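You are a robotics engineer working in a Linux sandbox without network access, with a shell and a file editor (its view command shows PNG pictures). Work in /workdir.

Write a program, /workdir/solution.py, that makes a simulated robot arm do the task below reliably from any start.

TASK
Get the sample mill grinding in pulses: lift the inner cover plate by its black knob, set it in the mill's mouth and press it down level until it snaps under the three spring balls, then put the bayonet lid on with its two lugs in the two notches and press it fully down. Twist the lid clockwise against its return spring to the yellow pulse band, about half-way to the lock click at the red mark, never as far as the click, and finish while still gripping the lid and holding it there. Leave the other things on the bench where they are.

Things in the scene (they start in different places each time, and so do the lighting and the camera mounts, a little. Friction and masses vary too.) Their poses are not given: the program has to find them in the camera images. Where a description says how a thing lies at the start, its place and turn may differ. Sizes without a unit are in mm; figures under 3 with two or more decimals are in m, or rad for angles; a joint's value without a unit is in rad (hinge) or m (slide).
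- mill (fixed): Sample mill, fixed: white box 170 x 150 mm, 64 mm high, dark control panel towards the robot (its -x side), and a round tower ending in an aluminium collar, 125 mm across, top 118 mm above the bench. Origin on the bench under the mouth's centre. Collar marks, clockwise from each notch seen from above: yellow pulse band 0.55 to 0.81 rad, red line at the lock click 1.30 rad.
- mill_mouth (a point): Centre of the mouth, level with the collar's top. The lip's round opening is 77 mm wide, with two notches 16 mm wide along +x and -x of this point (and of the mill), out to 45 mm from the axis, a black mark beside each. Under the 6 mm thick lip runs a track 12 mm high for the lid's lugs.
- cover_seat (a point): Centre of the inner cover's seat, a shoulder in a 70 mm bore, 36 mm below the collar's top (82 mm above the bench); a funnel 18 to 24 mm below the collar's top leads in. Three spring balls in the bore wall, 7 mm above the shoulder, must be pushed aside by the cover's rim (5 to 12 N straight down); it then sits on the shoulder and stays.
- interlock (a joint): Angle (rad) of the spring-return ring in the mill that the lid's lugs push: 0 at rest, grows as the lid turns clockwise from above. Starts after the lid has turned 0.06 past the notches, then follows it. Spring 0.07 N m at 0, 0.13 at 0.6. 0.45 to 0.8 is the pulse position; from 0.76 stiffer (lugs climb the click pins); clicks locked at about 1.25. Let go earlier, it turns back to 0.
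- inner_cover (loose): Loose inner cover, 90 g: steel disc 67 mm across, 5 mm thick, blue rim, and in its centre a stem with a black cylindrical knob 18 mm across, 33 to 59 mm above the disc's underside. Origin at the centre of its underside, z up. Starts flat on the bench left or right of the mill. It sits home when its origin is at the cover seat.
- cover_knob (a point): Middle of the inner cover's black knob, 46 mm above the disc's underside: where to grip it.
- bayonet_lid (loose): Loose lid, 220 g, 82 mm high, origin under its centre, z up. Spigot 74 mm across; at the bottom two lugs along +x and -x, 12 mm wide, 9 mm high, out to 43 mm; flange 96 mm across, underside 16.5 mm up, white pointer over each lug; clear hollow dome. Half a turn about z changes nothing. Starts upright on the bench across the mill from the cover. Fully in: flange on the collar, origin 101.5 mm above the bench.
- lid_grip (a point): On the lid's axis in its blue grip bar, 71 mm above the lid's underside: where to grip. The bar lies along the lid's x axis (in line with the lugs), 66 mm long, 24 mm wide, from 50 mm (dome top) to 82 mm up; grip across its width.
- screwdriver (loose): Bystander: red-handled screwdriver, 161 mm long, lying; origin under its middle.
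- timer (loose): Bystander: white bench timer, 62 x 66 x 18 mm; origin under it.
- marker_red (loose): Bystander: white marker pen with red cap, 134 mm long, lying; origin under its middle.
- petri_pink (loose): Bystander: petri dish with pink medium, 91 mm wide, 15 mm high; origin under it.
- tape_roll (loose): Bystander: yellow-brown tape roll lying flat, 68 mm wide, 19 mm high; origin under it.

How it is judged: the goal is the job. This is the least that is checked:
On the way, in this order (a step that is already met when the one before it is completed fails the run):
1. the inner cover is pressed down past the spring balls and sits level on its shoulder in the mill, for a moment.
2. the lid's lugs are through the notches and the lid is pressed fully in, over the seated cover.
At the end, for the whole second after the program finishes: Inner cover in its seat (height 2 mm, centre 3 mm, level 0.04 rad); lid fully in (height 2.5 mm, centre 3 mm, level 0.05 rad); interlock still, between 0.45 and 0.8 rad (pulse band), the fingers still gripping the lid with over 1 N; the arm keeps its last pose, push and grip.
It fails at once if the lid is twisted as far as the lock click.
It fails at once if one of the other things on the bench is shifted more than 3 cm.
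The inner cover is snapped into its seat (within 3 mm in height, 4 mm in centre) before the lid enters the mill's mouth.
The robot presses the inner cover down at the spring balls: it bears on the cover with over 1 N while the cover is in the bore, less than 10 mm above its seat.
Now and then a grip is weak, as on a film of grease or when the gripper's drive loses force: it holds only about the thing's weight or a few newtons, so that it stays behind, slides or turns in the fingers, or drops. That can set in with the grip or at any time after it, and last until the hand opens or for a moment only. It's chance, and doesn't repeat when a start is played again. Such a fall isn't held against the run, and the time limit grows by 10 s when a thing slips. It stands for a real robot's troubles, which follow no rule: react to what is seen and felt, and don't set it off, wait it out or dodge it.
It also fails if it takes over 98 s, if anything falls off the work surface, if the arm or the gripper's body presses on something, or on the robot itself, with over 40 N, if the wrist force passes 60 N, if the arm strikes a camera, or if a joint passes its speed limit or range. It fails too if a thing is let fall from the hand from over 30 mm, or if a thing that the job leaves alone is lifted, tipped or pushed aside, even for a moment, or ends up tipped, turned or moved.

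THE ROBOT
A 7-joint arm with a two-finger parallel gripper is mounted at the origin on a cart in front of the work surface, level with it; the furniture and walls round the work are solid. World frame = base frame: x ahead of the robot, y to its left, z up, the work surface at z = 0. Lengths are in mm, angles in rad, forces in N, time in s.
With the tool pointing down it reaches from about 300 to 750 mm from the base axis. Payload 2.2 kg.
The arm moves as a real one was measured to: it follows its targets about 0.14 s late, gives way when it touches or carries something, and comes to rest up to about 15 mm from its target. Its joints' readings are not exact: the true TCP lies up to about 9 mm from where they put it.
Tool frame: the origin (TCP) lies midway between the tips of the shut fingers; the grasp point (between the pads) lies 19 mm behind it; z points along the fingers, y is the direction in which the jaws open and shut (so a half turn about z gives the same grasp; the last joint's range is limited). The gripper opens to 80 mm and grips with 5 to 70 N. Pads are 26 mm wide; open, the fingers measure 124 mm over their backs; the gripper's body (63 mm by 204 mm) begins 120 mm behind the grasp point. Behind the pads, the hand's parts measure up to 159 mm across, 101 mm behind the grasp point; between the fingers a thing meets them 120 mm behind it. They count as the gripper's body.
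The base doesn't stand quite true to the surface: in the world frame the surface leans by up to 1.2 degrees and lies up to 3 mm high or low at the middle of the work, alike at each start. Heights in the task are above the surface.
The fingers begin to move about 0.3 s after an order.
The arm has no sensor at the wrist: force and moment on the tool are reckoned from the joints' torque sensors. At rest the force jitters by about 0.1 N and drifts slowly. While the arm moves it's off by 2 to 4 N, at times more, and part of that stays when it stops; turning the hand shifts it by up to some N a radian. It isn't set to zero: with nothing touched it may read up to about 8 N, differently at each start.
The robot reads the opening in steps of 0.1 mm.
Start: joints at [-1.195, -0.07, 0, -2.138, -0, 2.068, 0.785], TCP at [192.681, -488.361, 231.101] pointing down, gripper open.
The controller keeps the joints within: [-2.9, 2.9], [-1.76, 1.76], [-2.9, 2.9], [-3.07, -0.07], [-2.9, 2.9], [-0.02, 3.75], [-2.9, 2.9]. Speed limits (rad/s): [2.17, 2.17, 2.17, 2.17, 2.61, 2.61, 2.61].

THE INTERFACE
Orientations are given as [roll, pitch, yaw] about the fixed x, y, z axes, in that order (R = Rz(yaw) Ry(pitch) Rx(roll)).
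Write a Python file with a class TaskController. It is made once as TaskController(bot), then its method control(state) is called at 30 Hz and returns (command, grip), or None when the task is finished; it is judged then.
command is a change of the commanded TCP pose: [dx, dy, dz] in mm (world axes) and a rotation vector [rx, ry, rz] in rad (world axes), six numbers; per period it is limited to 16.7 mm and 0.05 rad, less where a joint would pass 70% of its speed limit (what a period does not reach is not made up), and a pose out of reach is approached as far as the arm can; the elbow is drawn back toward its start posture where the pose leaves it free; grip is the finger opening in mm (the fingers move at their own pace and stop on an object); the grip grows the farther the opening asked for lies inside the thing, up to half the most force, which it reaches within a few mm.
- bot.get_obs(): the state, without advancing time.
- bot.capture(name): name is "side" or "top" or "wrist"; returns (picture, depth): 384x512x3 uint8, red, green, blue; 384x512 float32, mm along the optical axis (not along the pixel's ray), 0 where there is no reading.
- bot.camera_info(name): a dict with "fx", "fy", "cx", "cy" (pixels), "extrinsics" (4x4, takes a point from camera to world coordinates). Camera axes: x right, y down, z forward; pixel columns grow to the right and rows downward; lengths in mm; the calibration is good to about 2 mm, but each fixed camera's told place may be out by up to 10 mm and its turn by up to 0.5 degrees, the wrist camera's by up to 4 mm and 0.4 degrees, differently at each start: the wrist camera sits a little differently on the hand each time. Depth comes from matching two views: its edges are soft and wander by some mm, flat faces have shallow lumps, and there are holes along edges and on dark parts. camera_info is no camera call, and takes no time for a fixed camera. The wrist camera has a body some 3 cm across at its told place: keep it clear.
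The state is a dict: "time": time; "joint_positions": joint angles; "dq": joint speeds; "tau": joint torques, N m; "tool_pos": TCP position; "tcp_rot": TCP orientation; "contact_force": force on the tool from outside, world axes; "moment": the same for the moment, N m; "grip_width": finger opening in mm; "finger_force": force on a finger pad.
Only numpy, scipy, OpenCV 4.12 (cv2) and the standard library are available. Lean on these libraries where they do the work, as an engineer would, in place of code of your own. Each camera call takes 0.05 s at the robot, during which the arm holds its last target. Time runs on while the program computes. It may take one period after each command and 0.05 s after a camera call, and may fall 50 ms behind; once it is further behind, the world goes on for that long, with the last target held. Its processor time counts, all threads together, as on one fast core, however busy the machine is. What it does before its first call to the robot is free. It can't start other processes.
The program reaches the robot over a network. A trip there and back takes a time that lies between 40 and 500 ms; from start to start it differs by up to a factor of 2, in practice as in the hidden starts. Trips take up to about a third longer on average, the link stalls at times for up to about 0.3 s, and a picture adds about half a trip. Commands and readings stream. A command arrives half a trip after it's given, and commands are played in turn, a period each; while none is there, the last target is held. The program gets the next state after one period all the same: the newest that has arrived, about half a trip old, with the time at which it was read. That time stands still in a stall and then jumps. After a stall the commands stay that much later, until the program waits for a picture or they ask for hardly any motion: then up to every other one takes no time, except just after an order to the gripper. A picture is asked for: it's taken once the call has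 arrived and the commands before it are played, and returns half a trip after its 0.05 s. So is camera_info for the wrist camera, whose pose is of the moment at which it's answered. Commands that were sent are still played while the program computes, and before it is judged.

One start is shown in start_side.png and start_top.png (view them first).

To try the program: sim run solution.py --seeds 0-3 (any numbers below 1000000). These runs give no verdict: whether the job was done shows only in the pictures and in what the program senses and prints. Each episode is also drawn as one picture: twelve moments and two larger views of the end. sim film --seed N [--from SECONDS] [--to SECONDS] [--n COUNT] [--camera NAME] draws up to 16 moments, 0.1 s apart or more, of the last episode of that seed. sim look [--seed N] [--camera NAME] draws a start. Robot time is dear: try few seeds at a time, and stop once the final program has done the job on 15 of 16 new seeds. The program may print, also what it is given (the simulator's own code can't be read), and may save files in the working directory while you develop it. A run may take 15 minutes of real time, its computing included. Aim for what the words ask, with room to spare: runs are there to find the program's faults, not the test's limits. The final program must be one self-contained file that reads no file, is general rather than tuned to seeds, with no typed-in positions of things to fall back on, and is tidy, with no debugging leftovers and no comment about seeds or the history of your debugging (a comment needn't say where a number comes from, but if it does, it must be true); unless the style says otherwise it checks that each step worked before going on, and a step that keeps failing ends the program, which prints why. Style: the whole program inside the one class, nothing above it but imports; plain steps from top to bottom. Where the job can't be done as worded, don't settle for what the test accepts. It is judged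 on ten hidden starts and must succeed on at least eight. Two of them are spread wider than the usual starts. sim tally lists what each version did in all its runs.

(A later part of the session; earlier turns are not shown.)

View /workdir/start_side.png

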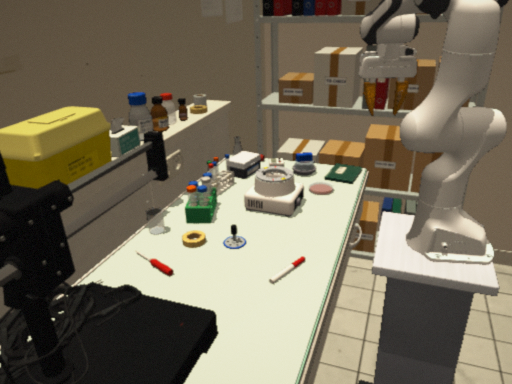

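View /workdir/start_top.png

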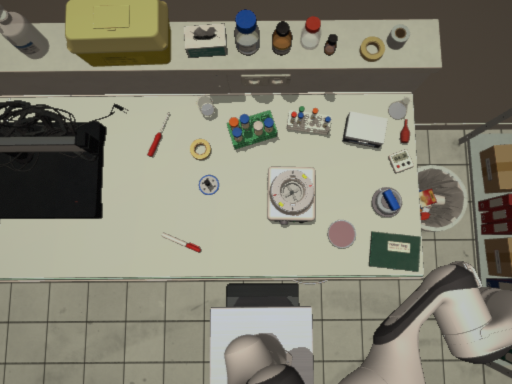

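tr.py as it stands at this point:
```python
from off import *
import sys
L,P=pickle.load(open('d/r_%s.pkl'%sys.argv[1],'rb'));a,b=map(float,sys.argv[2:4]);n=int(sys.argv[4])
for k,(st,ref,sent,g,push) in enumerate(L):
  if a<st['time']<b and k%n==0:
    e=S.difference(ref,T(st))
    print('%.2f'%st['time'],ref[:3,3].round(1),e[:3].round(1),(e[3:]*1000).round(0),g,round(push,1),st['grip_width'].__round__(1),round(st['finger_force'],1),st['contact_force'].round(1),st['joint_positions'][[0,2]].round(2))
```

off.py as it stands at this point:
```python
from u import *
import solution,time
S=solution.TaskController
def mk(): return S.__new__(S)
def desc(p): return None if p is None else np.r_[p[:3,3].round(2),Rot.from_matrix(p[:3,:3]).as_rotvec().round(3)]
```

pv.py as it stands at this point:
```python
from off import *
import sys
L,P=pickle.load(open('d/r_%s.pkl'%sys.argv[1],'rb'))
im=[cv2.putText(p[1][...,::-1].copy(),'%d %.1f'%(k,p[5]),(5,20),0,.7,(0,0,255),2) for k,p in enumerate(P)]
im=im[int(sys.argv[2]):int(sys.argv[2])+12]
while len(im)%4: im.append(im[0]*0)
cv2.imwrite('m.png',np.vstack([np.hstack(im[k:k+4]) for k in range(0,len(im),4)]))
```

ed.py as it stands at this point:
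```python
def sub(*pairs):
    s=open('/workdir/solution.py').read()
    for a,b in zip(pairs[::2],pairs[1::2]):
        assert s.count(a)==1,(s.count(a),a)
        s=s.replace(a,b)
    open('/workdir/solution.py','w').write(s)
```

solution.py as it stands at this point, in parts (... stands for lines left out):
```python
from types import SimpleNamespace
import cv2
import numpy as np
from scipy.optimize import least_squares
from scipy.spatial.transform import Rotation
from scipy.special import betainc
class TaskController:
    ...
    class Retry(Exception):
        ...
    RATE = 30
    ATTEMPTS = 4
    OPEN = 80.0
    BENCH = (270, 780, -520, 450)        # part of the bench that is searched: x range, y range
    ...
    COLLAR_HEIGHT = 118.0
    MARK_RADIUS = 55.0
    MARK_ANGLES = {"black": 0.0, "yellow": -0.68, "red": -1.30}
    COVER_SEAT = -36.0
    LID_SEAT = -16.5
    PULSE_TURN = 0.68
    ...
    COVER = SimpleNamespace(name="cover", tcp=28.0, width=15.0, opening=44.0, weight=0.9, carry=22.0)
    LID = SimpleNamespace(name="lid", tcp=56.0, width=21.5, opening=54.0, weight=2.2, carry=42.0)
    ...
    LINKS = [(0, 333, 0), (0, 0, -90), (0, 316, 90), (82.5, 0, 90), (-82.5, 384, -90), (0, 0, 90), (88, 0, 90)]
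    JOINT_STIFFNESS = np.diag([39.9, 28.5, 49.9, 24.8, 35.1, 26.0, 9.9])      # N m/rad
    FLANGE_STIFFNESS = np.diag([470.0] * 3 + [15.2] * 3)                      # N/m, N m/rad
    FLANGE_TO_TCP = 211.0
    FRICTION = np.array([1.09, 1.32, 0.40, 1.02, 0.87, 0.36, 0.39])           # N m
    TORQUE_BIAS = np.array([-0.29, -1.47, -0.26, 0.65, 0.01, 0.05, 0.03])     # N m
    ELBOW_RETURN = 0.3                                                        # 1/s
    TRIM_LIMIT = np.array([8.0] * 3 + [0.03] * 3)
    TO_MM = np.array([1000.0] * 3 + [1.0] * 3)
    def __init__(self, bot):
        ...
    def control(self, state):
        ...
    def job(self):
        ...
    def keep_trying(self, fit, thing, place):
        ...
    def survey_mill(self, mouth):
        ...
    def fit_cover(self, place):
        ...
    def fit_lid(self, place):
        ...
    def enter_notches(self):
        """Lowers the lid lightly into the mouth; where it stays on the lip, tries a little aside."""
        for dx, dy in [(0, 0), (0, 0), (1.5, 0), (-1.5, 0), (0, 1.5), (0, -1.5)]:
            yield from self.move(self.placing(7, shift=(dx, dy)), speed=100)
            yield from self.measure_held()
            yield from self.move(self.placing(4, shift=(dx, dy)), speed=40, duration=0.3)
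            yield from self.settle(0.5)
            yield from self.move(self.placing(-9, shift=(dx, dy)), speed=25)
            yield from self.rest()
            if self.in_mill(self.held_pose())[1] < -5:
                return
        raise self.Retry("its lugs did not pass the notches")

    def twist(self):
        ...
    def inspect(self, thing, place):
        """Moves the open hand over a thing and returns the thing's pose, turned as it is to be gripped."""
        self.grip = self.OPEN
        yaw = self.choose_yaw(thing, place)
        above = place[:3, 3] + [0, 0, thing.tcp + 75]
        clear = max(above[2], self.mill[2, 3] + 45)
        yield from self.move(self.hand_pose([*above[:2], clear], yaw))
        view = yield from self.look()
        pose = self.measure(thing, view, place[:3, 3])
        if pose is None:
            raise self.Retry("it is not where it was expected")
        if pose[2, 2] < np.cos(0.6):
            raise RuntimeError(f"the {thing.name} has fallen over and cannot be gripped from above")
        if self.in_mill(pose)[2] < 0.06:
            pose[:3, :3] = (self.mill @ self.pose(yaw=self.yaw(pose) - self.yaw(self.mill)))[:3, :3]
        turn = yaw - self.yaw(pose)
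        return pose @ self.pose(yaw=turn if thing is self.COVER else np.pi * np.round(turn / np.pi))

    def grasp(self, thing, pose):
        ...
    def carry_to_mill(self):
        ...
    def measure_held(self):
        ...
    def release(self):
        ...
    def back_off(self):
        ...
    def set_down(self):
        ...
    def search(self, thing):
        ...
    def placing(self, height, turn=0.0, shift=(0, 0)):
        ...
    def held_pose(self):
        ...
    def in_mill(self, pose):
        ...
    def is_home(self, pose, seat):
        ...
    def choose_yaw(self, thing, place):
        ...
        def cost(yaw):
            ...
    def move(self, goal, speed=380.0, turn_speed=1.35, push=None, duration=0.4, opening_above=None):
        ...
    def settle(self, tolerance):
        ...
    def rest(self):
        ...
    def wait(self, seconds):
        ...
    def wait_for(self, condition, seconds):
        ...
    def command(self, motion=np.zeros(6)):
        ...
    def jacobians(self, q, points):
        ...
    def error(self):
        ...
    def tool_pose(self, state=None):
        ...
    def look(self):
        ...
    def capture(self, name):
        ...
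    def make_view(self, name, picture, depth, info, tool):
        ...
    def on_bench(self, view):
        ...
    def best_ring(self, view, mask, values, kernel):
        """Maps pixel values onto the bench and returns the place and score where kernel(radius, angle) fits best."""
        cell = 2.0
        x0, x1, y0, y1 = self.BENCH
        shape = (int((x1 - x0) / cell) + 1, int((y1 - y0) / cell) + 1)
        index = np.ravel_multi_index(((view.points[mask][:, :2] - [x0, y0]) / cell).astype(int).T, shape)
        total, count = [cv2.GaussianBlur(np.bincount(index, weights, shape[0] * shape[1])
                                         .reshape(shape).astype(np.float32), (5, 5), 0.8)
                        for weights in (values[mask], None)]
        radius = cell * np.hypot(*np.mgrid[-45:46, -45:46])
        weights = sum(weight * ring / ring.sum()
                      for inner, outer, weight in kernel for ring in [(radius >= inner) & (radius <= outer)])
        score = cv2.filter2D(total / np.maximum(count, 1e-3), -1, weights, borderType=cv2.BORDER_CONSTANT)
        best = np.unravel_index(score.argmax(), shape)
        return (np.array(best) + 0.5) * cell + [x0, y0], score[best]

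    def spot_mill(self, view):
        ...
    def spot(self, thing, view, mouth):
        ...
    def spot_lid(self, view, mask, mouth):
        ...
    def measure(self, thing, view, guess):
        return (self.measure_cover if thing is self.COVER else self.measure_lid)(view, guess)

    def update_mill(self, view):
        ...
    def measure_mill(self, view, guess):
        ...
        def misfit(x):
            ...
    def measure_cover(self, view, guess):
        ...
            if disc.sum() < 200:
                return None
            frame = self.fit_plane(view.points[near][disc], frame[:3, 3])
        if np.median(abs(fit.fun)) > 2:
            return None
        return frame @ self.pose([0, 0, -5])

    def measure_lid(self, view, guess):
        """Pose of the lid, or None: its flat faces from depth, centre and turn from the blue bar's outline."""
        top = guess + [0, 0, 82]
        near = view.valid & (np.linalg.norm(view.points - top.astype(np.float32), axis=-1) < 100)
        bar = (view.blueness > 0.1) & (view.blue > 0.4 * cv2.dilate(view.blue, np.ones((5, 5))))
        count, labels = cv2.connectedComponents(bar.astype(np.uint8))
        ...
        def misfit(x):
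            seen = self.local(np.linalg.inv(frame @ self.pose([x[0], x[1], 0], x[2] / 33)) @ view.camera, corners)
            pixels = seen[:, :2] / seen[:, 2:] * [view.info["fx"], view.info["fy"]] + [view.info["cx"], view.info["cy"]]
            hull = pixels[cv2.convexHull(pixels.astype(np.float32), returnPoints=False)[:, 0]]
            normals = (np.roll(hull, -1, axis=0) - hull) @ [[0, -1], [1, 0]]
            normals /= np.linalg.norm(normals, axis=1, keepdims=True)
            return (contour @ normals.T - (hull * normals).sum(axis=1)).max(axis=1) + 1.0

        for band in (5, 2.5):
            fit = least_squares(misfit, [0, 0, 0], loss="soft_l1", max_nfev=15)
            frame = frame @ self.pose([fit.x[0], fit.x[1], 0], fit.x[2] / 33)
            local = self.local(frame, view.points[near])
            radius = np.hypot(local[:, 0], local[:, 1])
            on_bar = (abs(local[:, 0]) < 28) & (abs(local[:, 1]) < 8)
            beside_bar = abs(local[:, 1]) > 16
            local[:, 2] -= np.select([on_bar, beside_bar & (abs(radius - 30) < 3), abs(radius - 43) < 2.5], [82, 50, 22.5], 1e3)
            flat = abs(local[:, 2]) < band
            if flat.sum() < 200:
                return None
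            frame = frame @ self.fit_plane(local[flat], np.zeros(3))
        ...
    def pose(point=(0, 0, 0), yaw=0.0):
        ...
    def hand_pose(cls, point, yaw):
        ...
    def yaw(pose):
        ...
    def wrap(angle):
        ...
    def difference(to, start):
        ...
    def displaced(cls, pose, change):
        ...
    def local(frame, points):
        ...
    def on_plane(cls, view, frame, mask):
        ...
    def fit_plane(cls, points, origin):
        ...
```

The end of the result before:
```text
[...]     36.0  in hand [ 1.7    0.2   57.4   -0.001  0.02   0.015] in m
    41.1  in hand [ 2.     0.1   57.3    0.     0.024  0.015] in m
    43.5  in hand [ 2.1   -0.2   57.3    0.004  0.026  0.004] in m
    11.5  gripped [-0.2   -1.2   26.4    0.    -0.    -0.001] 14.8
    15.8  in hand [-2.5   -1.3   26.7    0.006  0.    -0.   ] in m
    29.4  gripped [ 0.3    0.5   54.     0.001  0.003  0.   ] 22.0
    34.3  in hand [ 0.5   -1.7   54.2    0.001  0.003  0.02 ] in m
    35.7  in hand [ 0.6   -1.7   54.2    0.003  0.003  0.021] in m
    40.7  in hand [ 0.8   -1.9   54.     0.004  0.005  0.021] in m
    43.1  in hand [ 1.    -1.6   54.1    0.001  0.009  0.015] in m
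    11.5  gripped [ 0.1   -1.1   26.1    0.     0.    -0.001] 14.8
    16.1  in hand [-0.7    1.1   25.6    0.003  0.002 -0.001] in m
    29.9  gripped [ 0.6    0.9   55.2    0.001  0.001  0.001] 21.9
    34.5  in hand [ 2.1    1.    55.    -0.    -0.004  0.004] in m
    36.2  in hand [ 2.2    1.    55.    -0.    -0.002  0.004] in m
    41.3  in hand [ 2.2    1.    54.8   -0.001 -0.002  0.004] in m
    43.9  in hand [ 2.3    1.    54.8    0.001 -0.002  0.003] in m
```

```bash
cd /workdir; python3 tr.py 2976_72 35.5 42 6;echo; python3 tr.py 3137_93 29.5 34.6 5; python3 - <<'E'
from off import *
import glob
for f in sorted(glob.glob('d/r_*')):
  L,P=pickle.load(open(f,'rb'))
  a=np.array([(l[0]['time'],l[0]['grip_width'],l[0]['finger_force'],l[3]) for l in L])
  k=np.convolve(a[:,3]!=0,np.ones(36))[:len(a)]==0
  if k.any():print(f,a[k,2].min().round(1),np.unique(a[k,1].round(0)))
E
sim film --seed 12 --from 41 --n 2 --camera wrist
```

```text
35.52 [476.3 -89.7 183.1] [0.8 0.2 0.9] [ 1. -2.  0.] 0.0 -2.2 21.9 31.2 [ 2.6  0.4 -2.7] [-0.07 -0.11]
35.72 [476.3 -89.7 183.1] [ 0.6 -0.2  0.8] [-0. -2.  0.] 0.0 -2.2 21.9 31.2 [ 2.4  1.1 -1.6] [-0.07 -0.1 ]
35.92 [476.3 -89.7 183.1] [ 0.1 -0.4  0.3] [-2. -1. -0.] 0.0 -2.2 21.9 31.2 [ 2.2  0.1 -2.6] [-0.08 -0.1 ]
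36.20 [476.3 -89.7 182.6] [-0.  -0.4 -0.4] [-2. -0. -1.] 0.0 -2.2 21.9 31.2 [ 2.   0.4 -2.1] [-0.09 -0.09]
36.33 [476.3 -89.8 178.7] [-0.  -0.4 -4.3] [-2. -0. -1.] 0.0 -2.2 21.9 31.2 [ 2.   0.9 -2.4] [-0.09 -0.09]
36.59 [476.4 -89.8 174.2] [-0.2 -0.5 -7.3] [-2.  1. -1.] 0.0 -2.2 21.9 31.2 [ 2.1 -0.5 -1.9] [-0.09 -0.09]
36.79 [476.4 -89.8 171.2] [-0.2 -0.6 -8.6] [-2.  1. -1.] 0.0 -2.2 21.9 31.2 [ 2.4  0.7 -2.5] [-0.1  -0.08]
37.00 [476.4 -89.8 170.2] [-0.2 -0.6 -5.2] [-2.  2. -1.] 0.0 -2.2 21.9 31.2 [ 1.4  0.9 -2.6] [-0.1  -0.08]
37.19 [476.4 -89.8 170.1] [-0.1 -0.5 -1.5] [-2.  1. -1.] 0.0 -2.2 21.9 31.2 [ 2.2  0.1 -1.4] [-0.1  -0.08]
37.39 [476.4 -89.8 170.1] [-0.2 -0.4 -0. ] [-2.  0. -1.] 0.0 -2.2 21.9 31.2 [ 2.3 -0.8 -1. ] [-0.11 -0.07]
37.87 [476.5 -89.9 168. ] [-0.2 -0.4 -2.1] [-1.  0. -1.] 0.0 -1.6 21.9 31.2 [ 2.2 -1.  -1.1] [-0.12 -0.06]
38.06 [476.5 -89.9 162.9] [-0.1 -0.5 -6.2] [-1.  1. -1.] 0.0 -0.1 21.9 31.2 [ 1.7 -0.4 -2.3] [-0.12 -0.06]
38.27 [476.5 -89.9 162.6] [ 1.  -0.7  0.6] [-2. -2. -1.] 0.0 1.9 21.9 31.2 [0.6 0.2 2.1] [-0.12 -0.06]
38.47 [476.5 -89.9 162.6] [ 0.9 -0.7  0.9] [-2. -2. -1.] 0.0 6.8 21.9 31.2 [0.4 0.9 3.1] [-0.12 -0.06]
38.67 [476.5 -89.9 162.6] [ 1.1 -0.7  1.8] [-2. -3. -1.] 0.0 7.0 22.0 31.2 [1.5 1.1 3.8] [-0.13 -0.06]
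39.02 [476.5 -89.9 162.6] [ 1.8 -0.9  6.1] [-2. -9. -1.] 0.0 7.0 22.2 31.2 [ 1.3 -0.8  4.9] [-0.13 -0.05]
39.42 [476.5 -90.  162.4] [ 1.7 -0.9  5.9] [ -2.  -9. -32.] 0.0 6.9 22.2 31.2 [ 1.5 -0.7  4.8] [-0.13 -0.05]
39.58 [476.3 -90.2 161.4] [ 1.6 -1.   4.9] [  -1.   -9. -127.] 0.0 6.4 22.2 31.2 [ 2.5 -0.1  2.8] [-0.13 -0.05]
39.83 [476.1 -90.4 160. ] [ 1.3 -1.6  3.7] [   0.   -8. -173.] 0.0 5.8 22.3 31.2 [1.  0.3 2.7] [-0.14 -0.04]
40.02 [475.9 -90.7 158.7] [ 1.1 -1.5  2.4] [   2.   -7. -184.] 0.0 5.1 22.3 31.2 [1.1 0.7 3.3] [-0.15 -0.03]
40.23 [475.7 -90.9 157.6] [ 1.1 -1.4  1.5] [   2.   -6. -160.] 0.0 4.6 22.3 31.2 [-0.2  1.7  3.4] [-0.16 -0.02]
40.42 [475.6 -91.1 156.9] [ 1.1 -1.3  0.8] [   2.   -5. -121.] 0.0 4.2 22.3 31.2 [0.1 0.6 1.5] [-0.16 -0.02]
40.62 [475.5 -91.1 156.5] [ 1.1 -1.2  0.4] [  1.  -4. -73.] 0.0 4.1 22.3 31.2 [-1.3  1.8  4.4] [-0.17 -0.01]
40.83 [475.5 -91.2 156.4] [ 1.1 -1.   0.3] [  0.  -3. -33.] 0.0 4.0 22.3 31.2 [0.1 3.9 2.2] [-0.17 -0.01]
41.02 [475.5 -91.2 156.4] [ 1.1 -1.   0.3] [ -0.  -3. -15.] 0.0 4.0 22.3 31.2 [-0.9  3.7  2.6] [-0.17 -0.01]
41.22 [475.5 -91.2 156.4] [ 1.1 -1.   0.3] [ -1.  -3. -10.] 0.0 4.0 22.3 31.2 [-0.5  3.3  2.6] [-0.17 -0.01]

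29.61 [ 547.7 -378.8   66.5] [ 0.5 -0.7  2.2] [ 3. -3. -1.] 0.0 0.0 21.9 35.0 [ 0.3 -3.3  0.9] [-0.56 -0.05]
29.78 [ 547.7 -378.8   69.4] [ 0.5 -0.7  5. ] [ 3. -3. -1.] 0.0 -0.0 21.9 35.0 [ 0.3 -3.4  1.3] [-0.56 -0.05]
29.94 [ 547.7 -378.8   86.9] [ 0.5 -0.6 22.5] [ 3. -3. -1.] 0.0 -0.3 21.9 35.0 [ 0.3 -3.8 -1.3] [-0.56 -0.05]
30.11 [ 547.7 -378.8  114.7] [ 1.5 -1.6 47.4] [-2. -9. -1.] 0.0 -0.7 21.9 35.0 [ 0.1 -3.3 -3.7] [-0.56 -0.04]
30.27 [ 547.7 -378.8  145.8] [ 0.  -1.1 60.1] [ -4. -11.  -1.] 0.0 -1.1 21.9 35.0 [ 0.6 -5.5 -4.4] [-0.56 -0.04]
30.44 [ 547.7 -378.8  174.4] [-1.4 -0.5 56.2] [-4. -9. -2.] 0.0 -1.5 21.9 35.0 [ 0.  -4.5 -3.8] [-0.56 -0.04]
30.61 [ 547.7 -378.8  196.9] [-1.3 -0.6 43.4] [-3. -6. -2.] 0.0 -1.8 21.9 35.0 [ 1.1 -5.3 -3.2] [-0.56 -0.04]
30.77 [ 547.7 -378.8  212. ] [-0.5 -1.1 29.2] [-2. -4. -2.] 0.0 -2.0 21.9 35.0 [ 2.5 -3.7 -3.1] [-0.56 -0.04]
30.94 [ 547.7 -378.8  220.1] [ 0.1 -1.3 16.8] [-1. -3. -1.] 0.0 -2.2 21.9 35.0 [ 1.1 -4.5 -4.4] [-0.56 -0.04]
31.10 [ 547.7 -378.8  223. ] [ 0.1 -1.2  8.2] [ 0. -3. -1.] 0.0 -2.2 21.9 35.0 [-0.2 -4.7 -4.1] [-0.56 -0.04]
31.27 [ 547.7 -378.8  223.4] [-0.1 -0.8  3.1] [ 1. -3. -1.] 0.0 -2.2 21.9 35.0 [-1.1 -3.5 -2.9] [-0.56 -0.04]
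31.44 [ 546.3 -375.4  223.4] [-1.5  2.8  2. ] [  1.  -3. -16.] 0.0 -2.2 21.9 35.0 [-1.4 -4.2 -2.8] [-0.56 -0.04]
31.60 [ 540.7 -360.8  223.2] [-7.2 17.2  1.9] [  2.  -5. -76.] 0.0 -2.2 21.9 35.0 [ 0.1 -5.3 -4. ] [-0.57 -0.04]
31.78 [ 531.4 -337.1  223. ] [-15.4  34.9   3. ] [   5.   -7. -140.] 0.0 -2.2 21.9 35.0 [ 0.2 -4.3 -3.9] [-0.57 -0.03]
31.94 [ 520.  -307.6  222.8] [-22.1  50.5   3.5] [   4.   -9. -193.] 0.0 -2.2 21.9 29.6 [ 0.2 -4.7 -3.1] [-0.56 -0.02]
32.11 [ 507.5 -275.6  222.5] [-26.7  57.4   2.5] [   3.  -11. -223.] 0.0 -2.2 21.6 35.0 [-0.4 -4.1 -3.7] [-0.54 -0.02]
32.28 [ 495.2 -243.9  222.2] [-28.1  54.9   1.1] [   2.  -12. -225.] 0.0 -2.2 21.6 35.0 [-0.5 -4.1 -2.3] [-0.51 -0.01]
32.43 [ 483.8 -214.7  221.9] [-28.3  53.    0.3] [   1.  -12. -229.] 0.0 -2.2 21.6 35.0 [ 1.1 -5.  -3.5] [-0.48  0.01]
32.61 [ 474.  -189.4  221.7] [-24.2  43.7  -0. ] [   0.  -12. -200.] 0.0 -2.2 21.6 35.0 [ 0.6 -3.3 -3.5] [-0.46  0.03]
32.77 [ 466.1 -169.1  221.5] [-19.4  36.   -0. ] [   3.  -13. -168.] 0.0 -2.2 21.6 35.0 [ 0.8 -3.1 -2.9] [-0.44  0.05]
32.95 [ 460.2 -154.   221.4] [-14.5  25.3   0.2] [  -0.   -8. -126.] 0.0 -2.2 21.6 35.0 [-0.7 -2.3 -3.9] [-0.43  0.07]
33.10 [ 456.3 -143.9  221.3] [-10.7  18.6   0.3] [ -1.  -7. -97.] 0.0 -2.2 21.6 35.0 [-0.9 -2.2 -2.8] [-0.42  0.09]
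33.27 [ 454.  -138.   221.2] [-6.4 11.3  0.4] [ -1.  -5. -62.] 0.0 -2.2 21.6 35.0 [-0.  -1.8 -2.3] [-0.41  0.1 ]
33.45 [ 452.9 -135.2  221.2] [-2.7  5.2  0.6] [ -0.  -3. -31.] 0.0 -2.2 21.6 35.0 [ 0.4 -3.1 -2.4] [-0.4  0.1]
33.61 [ 452.6 -134.4  221.2] [-0.7  2.1  0.8] [ -0.  -2. -14.] 0.0 -2.2 21.6 35.0 [-0.4 -1.6 -3.8] [-0.39  0.11]
33.78 [ 452.6 -134.3  221.2] [0.6 1.1 1. ] [ 0. -2. -4.] 0.0 -2.2 21.6 35.0 [-0.8 -2.5 -3.2] [-0.39  0.11]
33.94 [ 452.6 -134.3  221.2] [0.9 1.  1.1] [ 0. -2. -1.] 0.0 -2.2 21.6 35.0 [ 0.5 -2.3 -3.6] [-0.39  0.11]
34.22 [ 452.6 -134.3  221.2] [0.8 0.3 1.2] [ 1. -2.  0.] 0.0 -2.2 21.6 35.0 [ 0.1 -2.9 -3.1] [-0.39  0.11]
d/r_2896_49.pkl 35.0 [15. 22.]
d/r_2940_17.pkl 35.0 [15. 22.]
d/r_2945_9.pkl 35.0 [15. 22.]
d/r_2951_0.pkl 35.0 [15. 22.]
d/r_2976_72.pkl 31.2 [15. 22.]
d/r_3010_162.pkl 35.0 [15. 22.]
d/r_3011_177.pkl 35.0 [15. 22.]
d/r_3021_69.pkl 35.0 [15. 22.]
d/r_3062_65.pkl 35.0 [15. 22.]
d/r_3137_93.pkl 22.1 [15. 22.]
d/r_3166_27.pkl 35.0 [15. 22.]
d/r_3189_127.pkl 35.0 [15. 22.]
d/r_3196_3.pkl 35.0 [15. 22.]
d/r_3210_67.pkl 35.0 [15. 22.]
d/r_3217_119.pkl 35.0 [15. 22.]
d/r_3253_64.pkl 35.0 [15. 22.]
picture: /workdir/pics/part_1_12.png
```

```bash
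cd /workdir; sed -i 's/(z > -40)/(z > -60)/; s/carry=42.0/carry=46.0/' solution.py
cat > inj.py <<'E'
    fired=None;until=-1
    def command(s,*a):
        c,g=super().command(*a)
        if s.fired is None: s.fired=set()
        t=s.state['time']
        if s.held is not None and s.held.name not in s.fired and s.held.name in WHEN:
            off,h,_=s.in_mill(s.held_pose())
            if WHEN[s.held.name](off,h): s.fired.add(s.held.name);s.until=t+.45;s.p('INJECT',s.held.name,round(off),round(h))
        return c,(32.0 if t<s.until else g)
E
cat > gi.sh <<'E'
(cat solution.py devtail.py inj.py; echo "WHEN=$2") > dev3.py; sim run dev3.py --seeds $1 | cut -c1-170 | grep -v settle
E
sh gi.sh 18 "{'cover':lambda o,h:True,'lid':lambda o,h:o<5 and h<30}"; sh gi.sh 21 "{'cover':lambda o,h:o<5 and h>15,'lid':lambda o,h:h>10}"
```

```text
seed 18: ran (61.18 s, 0.36 s of it while the program computed)
  peaks (forces smoothed over 0.04 s; joint_speed as a share of its limit): {'wrist_N': 18.94, 'joint_speed': 0.47}
  printed:
    key 2908_123
    4.5 mill [497.1   -58.3   123.4    -0.013  -0.016  -0.301]
    7.9 grasp cover [562.1   294.4     3.6    -0.008  -0.019  -0.801]
    12.0  gripped [-1.1   -0.5   25.8   -0.001 -0.    -0.001] 14.847000000000001 35.0
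    12.0 INJECT cover 360 -115
    13.2 s, cover: it slipped out of the fingers
    18.4 grasp cover [558.2   290.      3.9    -0.011  -0.018  -0.551]
    22.5  gripped [-2.    -1.3   26.     0.001 -0.004 -0.001] 14.847000000000001 35.0
    27.3  in hand [-3.7    1.4   25.5    0.004 -0.001 -0.001] in mill [-1.3   -2.5   22.3    0.004 -0.002 -0.   ] F [-2.4 -3.3 -1.5] 14.847000000000001 35.0
    31.3 release [ -2.3     1.    -36.7     0.002   0.005   0.   ] [-0.7 -4.4 15. ]
    34.3 mill [496.4   -57.6   123.3    -0.012  -0.016  -0.296]
    34.3 home? [  0.3    -0.4   -36.1    -0.      0.001   0.296] -36.0
    37.4 grasp lid [ 536.1   -333.8      7.8     -0.002   -0.021   -1.32 ]
    41.2  gripped [ 0.6    0.1   54.2    0.001 -0.002  0.001] 21.916999999999998 35.0
    46.0  in hand [-0.8    1.6   53.6   -0.003 -0.005  0.006] in mill [-1.3   -2.3   45.7   -0.006  0.003 -0.006] F [-0.8 -4.4 -3.5] 21.916999999999998 35.0
    46.8 INJECT lid 2 27
    47.7  in hand [-0.8   -0.5   75.6   -0.006 -0.012 -0.003] in mill [  1.1     1.8   -16.2    -0.002   0.004   0.008] F [-2.  -3.9 -0.5] 32.017 0.0
    52.0  in hand [-1.1    1.9   75.6   -0.004 -0.013  0.006] in mill [-0.1   -2.8    6.1    0.001  0.003 -0.008] F [-1.4 -4.6 -2.9] 21.008 35.0
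    57.1  in hand [-1.3    2.    75.5   -0.006 -0.017  0.007] in mill [ -0.9    -0.6   -16.3    -0.002   0.005  -0.001] F [-1.9 -5.1  6.4] 21.008 35.0
    57.1 home? [ -0.9    -0.6   -16.3    -0.002   0.005  -0.001] -16.5
    59.6  in hand [-1.7    2.4   75.6   -0.01  -0.021 -0.006] in mill [  1.      1.3   -16.1     0.002   0.001  -0.678] F [-1.3 -2.7  2.6] 21.008 35.1
    59.6 home? [  1.      1.3   -16.1     0.002   0.001  -0.678] -16.5
    Done at 59.6 s: the lid is held in the pulse band.
seed 18 drawn, picture: /workdir/pics/film_24_18.png
1 run
seed 21: ran (70.86 s, 0.21 s of it while the program computed)
  peaks (forces smoothed over 0.04 s; joint_speed as a share of its limit): {'wrist_N': 20.98, 'joint_speed': 0.59}
  printed:
    key 3175_103
    3.8 mill [ 442.5   -132.3    123.1     -0.017   -0.016   -0.291]
    7.2 grasp cover [566.    274.7     3.7    -0.017  -0.016  -0.291]
    11.3  gripped [-0.5   -0.8   25.8   -0.001 -0.    -0.   ] 14.847000000000001 35.0
    15.6 INJECT cover 4 22
    16.6  in hand [-7.2    4.5   79.5   -0.279 -0.322 -0.044] in mill [ -6.     -4.8   -31.1    -0.276   0.32    0.043] F [-1.5  2.   0.4] 30.805 0.0
    16.8 s, cover: it slipped out of the fingers
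    21.6 grasp cover [ 435.7   -136.5     91.7     -0.247    0.342   -0.248]
    26.7  gripped [ 1.2    1.4   29.5    0.012  0.001  0.003] 14.947999999999999 35.0
    29.3  in hand [ 2.     0.3   29.1    0.021  0.013  0.004] in mill [-3.4    2.7   25.2    0.009 -0.013  0.007] F [-1.3 -0.4 -1.8] 14.947999999999999 35.0
    34.6 release [ -2.1     1.4   -36.8     0.001   0.006   0.001] [-4.1  2.  16.1]
    37.4 mill [ 442.    -132.3    123.      -0.017   -0.016   -0.29 ]
    37.4 home? [  0.4     0.4   -35.9     0.003  -0.001   0.29 ] -36.0
    40.6 grasp lid [ 545.3   -379.6      8.2     -0.024   -0.002    1.025]
    44.3  gripped [-0.3    1.    53.5   -0.004  0.006  0.   ] 21.916999999999998 35.0
    45.5 INJECT lid 268 12
    46.5 s, lid: it slipped out of the fingers
    52.7 s, lid: it is not where it was expected
    57.1 s, lid: it is not where it was expected
    61.5 grasp lid [ 656.9   -388.8      8.9      0.237   -0.452   -1.152]
    67.5 s, lid: the fingers met something on the way down
    Giving up at 69.4 s: the lid could not be fitted in 4 attempts
seed 21 drawn, picture: /workdir/pics/film_25_21.png
1 run
```

```bash
cd /workdir; python3 pv.py 3175_103 3
```

View /workdir/m.png

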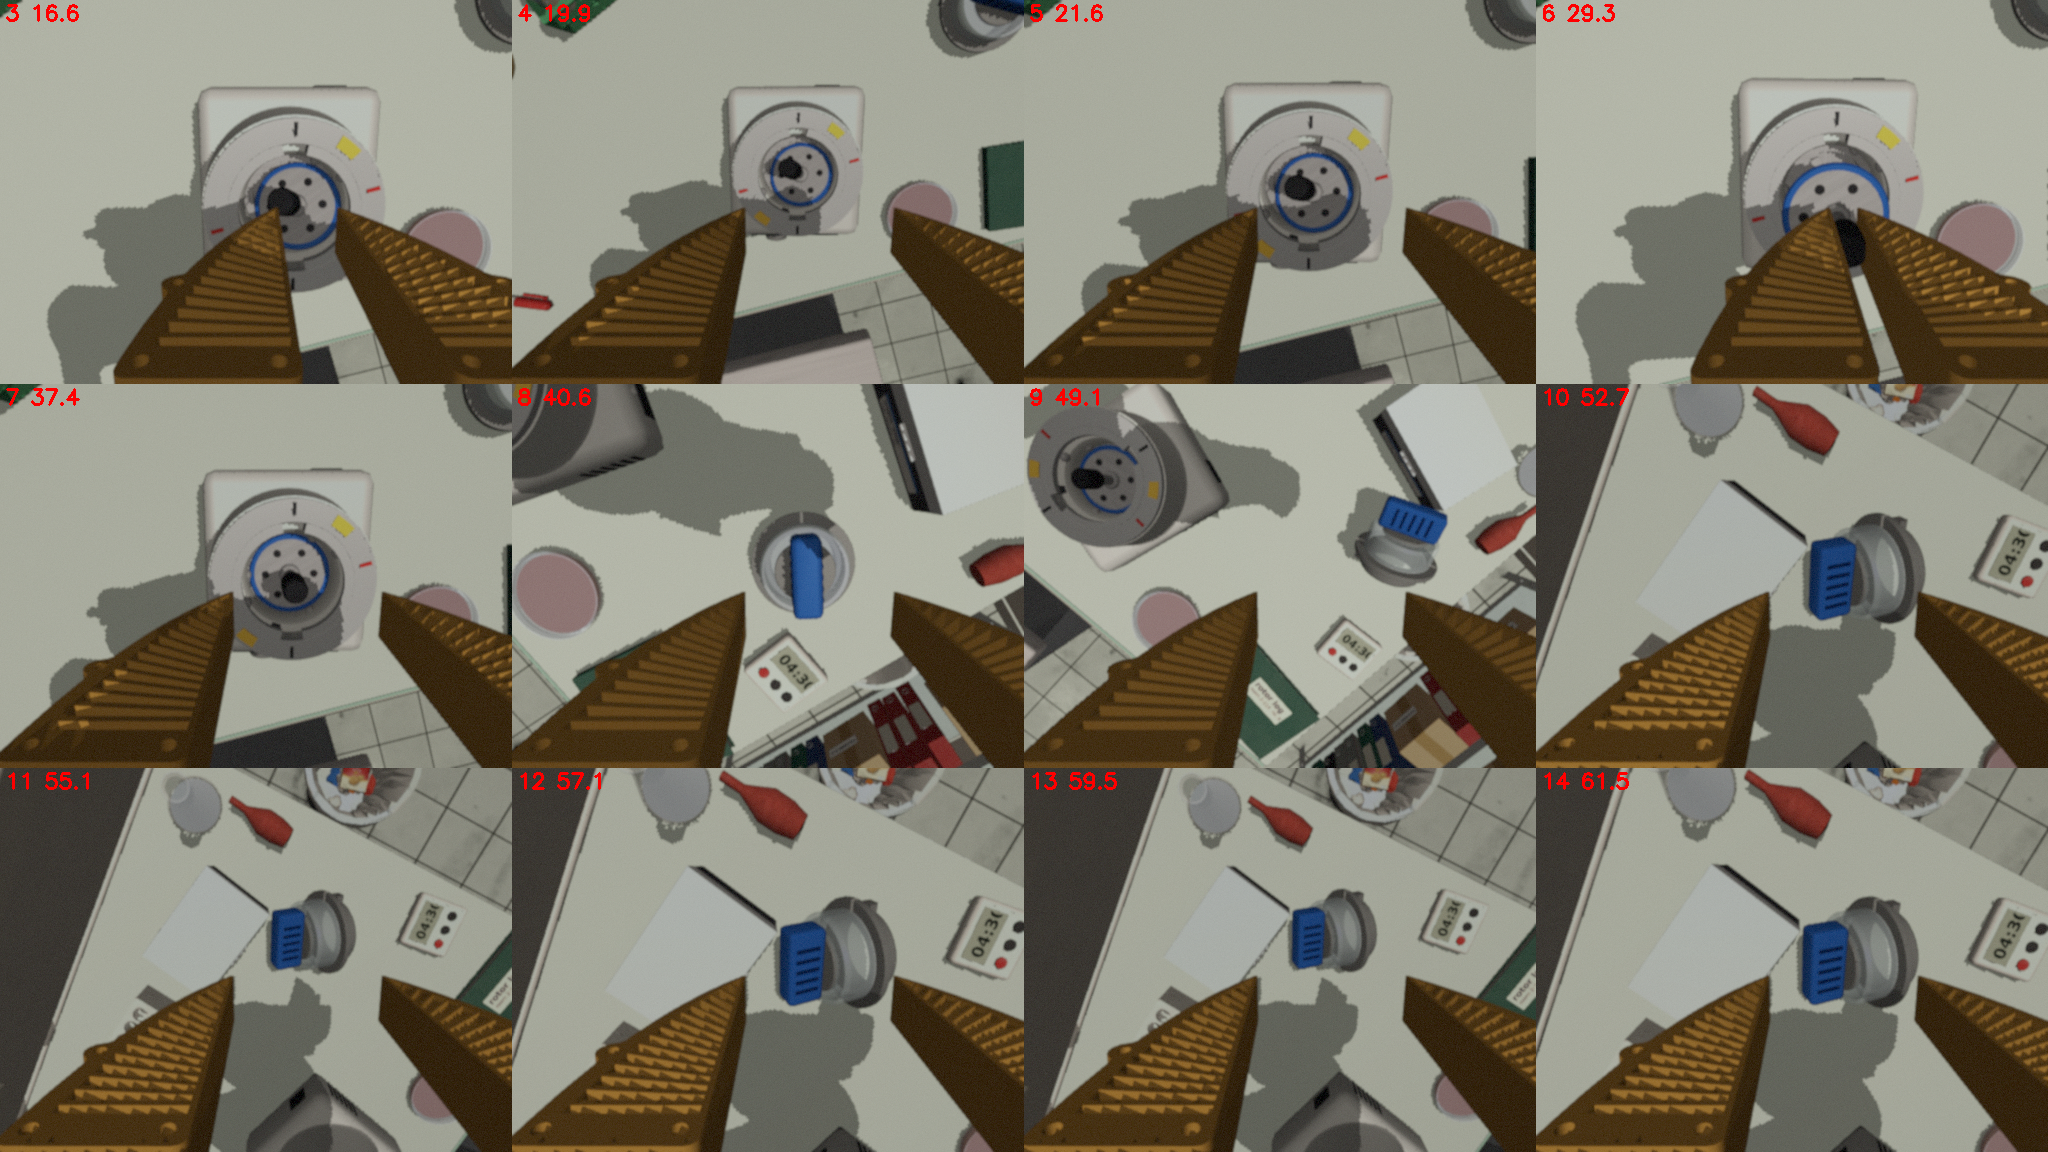

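```bash
cd /workdir; python3 - <<'E'
from ed import sub
sub('''            if flat.sum() < 200:
                return None
            frame = frame @ self.fit_plane''','''            if (flat & on_bar).sum() < 100 or (flat & ~on_bar).sum() < 500:
                return None
            frame = frame @ self.fit_plane''',
'"it is not where it was expected"','"it is not seen standing upright"',
'(1.5, 0), (-1.5, 0), (0, 1.5), (0, -1.5)','(2, 0), (-2, 0), (0, 2), (0, -2)',
'''and returns the place and score where kernel(radius, angle) fits best."""''','''and returns the place and score at which the kernel fits best.

        The kernel is a list of concentric rings: inner radius, outer radius, weight.
        """''')
E
cat > a10.py <<'E'
from off import *
import glob,inspect,textwrap
ns=dict(vars(solution));exec(textwrap.dedent(inspect.getsource(S.measure_lid)).replace("        if (flat & on_bar)","        if band<3:print(((flat&on_bar).sum().item(),(flat&~on_bar).sum().item(),np.median(abs(fit.fun)).round(1).item()),end=' ')\n        if (flat & on_bar)"),ns);s=mk()
for f in sorted(glob.glob('d/r_*')):
  L,P=pickle.load(open(f,'rb'));print(f[4:-4],end=' ')
  for p in (P[5:10] if '3175' not in f else P[10:]):
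    v=s.make_view(*p[:5]);l=s.spot(S.LID,v,p[6][:3,3]);g=(v.tool@[0,0,55,1])[:3] if l is None else l[:3,3]
    if ns['measure_lid'](s,v,g) is None:print('None',end=' ')
  print()
E
python3 a10.py
sh gi.sh 22 "{'cover':lambda o,h:o<150 and h>15,'lid':lambda o,h:True}"
```

```bash
cd /workdir; cat > inj2.py <<'E'
    weak=None;done=()
    def command(s,*a):
        c,g=super().command(*a)
        if s.held is s.COVER and 'c' not in s.done and s.push>0: s.weak=17.85;s.done+=('c',);s.p('WEAK')
        if s.held is s.LID and 'l' not in s.done and s.push>6.9: s.weak=23.85;s.done+=('l',);s.p('WEAK')
        if g>0: s.weak=None
        return c,s.weak or g
    def enter_notches(s):
        m=s.mill;s.mill=m@s.pose([2.6,1.5,0]);yield from super().enter_notches();s.mill=m
E
cat solution.py devtail.py inj2.py > dev4.py; sim run dev4.py --seeds 23 | cut -c1-170 | grep -v settle
```

```text
2896_49 (1461, 1744, 0.3) (3115, 2611, 0.5) (3132, 2593, 0.5) (3144, 2591, 0.5) (3191, 2600, 0.6) 
2908_123 None None (1476, 1778, 0.5) (3093, 2642, 0.4) (2894, 2402, 0.4) 
2940_17 (1518, 1762, 0.2) (3188, 2694, 0.5) (3184, 2709, 0.5) (3187, 2706, 0.4) (3226, 2693, 0.4) 
2945_9 (1431, 1702, 0.6) (3096, 2690, 0.5) (3077, 2654, 0.5) (3272, 2746, 0.4) (3279, 2766, 0.5) 
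2951_0 (1502, 1762, 0.4) (2737, 2285, 0.4) (2746, 2275, 0.4) (2748, 2274, 0.4) (2788, 2303, 0.5) 
2976_72 (1453, 1725, 0.3) (2765, 2344, 0.2) (2742, 2342, 0.3) (3009, 2430, 0.5) (3111, 2454, 0.5) 
3010_162 (1453, 1727, 0.4) (3225, 2634, 0.5) (3234, 2660, 0.6) (3238, 2652, 0.6) (3234, 2646, 0.6) 
3011_177 (1460, 1758, 0.5) (2992, 2623, 0.5) (2978, 2613, 0.4) (2974, 2638, 0.4) (3022, 2618, 0.5) 
3021_69 (1420, 1721, 0.4) (3128, 2592, 0.4) (3138, 2602, 0.4) (3140, 2570, 0.5) (3168, 2602, 0.4) 
3062_65 (1455, 1705, 0.5) (3053, 2509, 0.3) (3064, 2530, 0.4) (3082, 2537, 0.4) (3112, 2512, 0.3) 
3137_93 (1482, 1764, 0.6) (2761, 2479, 0.4) (2753, 2463, 0.4) (2762, 2502, 0.5) (2769, 2473, 0.4) 
3166_27 (1477, 1728, 0.6) (3137, 2528, 0.5) (3135, 2520, 0.5) (3158, 2524, 0.4) (3163, 2516, 0.5) 
3175_103 None None None None None 
3189_127 (1422, 1704, 0.4) (2751, 2438, 0.4) (2732, 2421, 0.4) (2753, 2448, 0.5) (2766, 2456, 0.4) 
3196_3 (1490, 1746, 0.4) (2889, 2322, 0.5) (2916, 2356, 0.4) (2894, 2345, 0.6) (2947, 2319, 0.4) 
3210_67 (1421, 1710, 0.4) (2803, 2402, 0.3) (2805, 2398, 0.4) (2797, 2409, 0.4) (2847, 2410, 0.4) 
3217_119 (1422, 1677, 0.3) (3130, 2662, 0.3) (3129, 2667, 0.3) (3129, 2716, 0.3) (3132, 2698, 0.4) 
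3253_64 (1469, 1762, 0.5) (3105, 2617, 0.3) (3104, 2649, 0.3) (3100, 2648, 0.3) (3087, 2614, 0.3) 
seed 22: ran (51.43 s, 0.25 s of it while the program computed)
  peaks (forces smoothed over 0.04 s; joint_speed as a share of its limit): {'wrist_N': 12.74, 'joint_speed': 0.44}
  printed:
    key 3184_91
    4.0 mill [496.2   -97.5   120.8    -0.017  -0.015   0.106]
    7.0 grasp cover [475.6   143.1     1.     -0.017  -0.015   0.106]
    11.1  gripped [ 0.8 -0.9 27.  -0.  -0.  -0. ] 14.847000000000001 35.0
    13.6 INJECT cover 145 25
    14.7 s, cover: it slipped out of the fingers
    19.7 grasp cover [496.4   -87.9    90.4     0.52   -0.013   0.1  ]
    24.5 s, cover: the fingers met something on the way down
    29.6 grasp cover [496.3   -87.9    90.6     0.534  -0.016   0.1  ]
    36.0 s, cover: the fingers met something on the way down
    41.4 grasp cover [496.3   -87.9    90.5     0.531  -0.016   0.1  ]
    48.4 s, cover: the fingers met something on the way down
    Giving up at 50.1 s: the cover could not be fitted in 4 attempts
seed 22 drawn, picture: /workdir/pics/film_26_22.png
1 run
```

```text
seed 23: ran (69.25 s, 0.33 s of it while the program computed)
  peaks (forces smoothed over 0.04 s; joint_speed as a share of its limit): {'wrist_N': 6.63, 'joint_speed': 0.29}
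  printed:
    key 3014_19
    4.1 mill [518.7   -64.3   125.4    -0.016  -0.012  -0.278]
    7.6 grasp cover [ 440.8   -438.2     10.      -0.016   -0.012   -0.278]
    11.5  gripped [ 1.3    1.3   26.4    0.002  0.002  0.001] 14.847000000000001 35.0
    16.5  in hand [ 2.1    1.3   26.6    0.001  0.     0.001] in mill [ 0.9   -0.2   22.    -0.001 -0.     0.   ] F [-5.5  4.7 -2.5] 14.847000000000001 35.0
    19.0 WEAK
    20.3 release [-11.2     0.1   -60.5    -0.004   0.034   0.001] [-7.4  6.9  5.6]
    23.1 mill [518.4   -63.7   125.5    -0.015  -0.012  -0.275]
    23.1 home? [  0.2    -1.1   -35.9     0.002   0.001   0.275] -36.0
    26.0 grasp lid [570.2   219.      6.4    -0.019  -0.003   0.831]
    29.8  gripped [-0.1   -0.1   54.1   -0.001  0.    -0.   ] 21.715000000000003 35.0
    34.6  in hand [ 0.5    1.2   54.    -0.003  0.008  0.012] in mill [ 0.6   -1.2   44.3   -0.001 -0.006 -0.012] F [-6.   5.6 -2.9] 21.715000000000003 35.0
    36.1  in hand [ 0.5    1.2   54.    -0.002  0.008  0.015] in mill [-0.6   -0.     4.2    0.001  0.002 -0.003] F [-6.8  4.3 -4.9] 21.715000000000003 35.0
    40.9  in hand [ 1.5    1.2   54.    -0.003  0.024  0.016] in mill [ 1.8    0.     6.4   -0.002 -0.014 -0.001] F [-5.1  5.6 -2.2] 21.715000000000003 35.0
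    44.4  in hand [ 2.5    1.1   53.9   -0.002  0.038  0.015] in mill [ 3.6    0.3    6.5    0.001 -0.013  0.   ] F [-6.6  4.7 -2.1] 21.715000000000003 35.0
    47.8  in hand [ 2.6    1.    53.9    0.001  0.039  0.015] in mill [-0.8    0.4    6.7    0.003  0.001 -0.001] F [-5.3  6.7 -0.9] 21.715000000000003 35.0
    50.7 WEAK
    51.5  in hand [ 2.7    0.8   53.9    0.002  0.039  0.01 ] in mill [ -0.8     0.6   -18.2     0.      0.002   0.005] F [-6.6  6.4  3.4] 23.937 1.7
    51.5 home? [ -0.8     0.6   -18.2     0.      0.002   0.005] -16.5
    53.9  in hand [ 2.7    0.7   50.6    0.005  0.039 -0.024] in mill [ -0.7     1.9   -16.6     0.002   0.004  -0.658] F [-2.   3.4  1. ] 23.937 4.4
    53.9 s, lid: the grip is weak
    55.6 release [ -0.1     0.9   -16.7     0.001   0.001  -0.008] [-5.7  6.4  2.6]
    60.6 grasp lid [518.7   -64.5   109.     -0.014  -0.012  -0.309]
    64.0  gripped [-0.5    1.    55.6    0.002 -0.001 -0.   ] 21.715000000000003 35.0
    65.4  in hand [-0.8    0.9   55.5    0.003 -0.     0.011] in mill [ -0.2    -0.2   -16.6     0.001   0.     -0.014] F [-6.3  6.4  6.4] 21.715000000000003 35.0
    65.4 home? [ -0.2    -0.2   -16.6     0.001   0.     -0.014] -16.5
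    67.8  in hand [-1.1    0.8   55.5    0.003 -0.005 -0.001] in mill [  0.      1.5   -16.5     0.002   0.004  -0.68 ] F [-3.1  4.3  1.3] 21.715000000000003 35.1
    67.8 home? [  0.      1.5   -16.5     0.002   0.004  -0.68 ] -16.5
    Done at 67.8 s: the lid is held in the pulse band.
seed 23 drawn, picture: /workdir/pics/film_27_23.png
1 run
```

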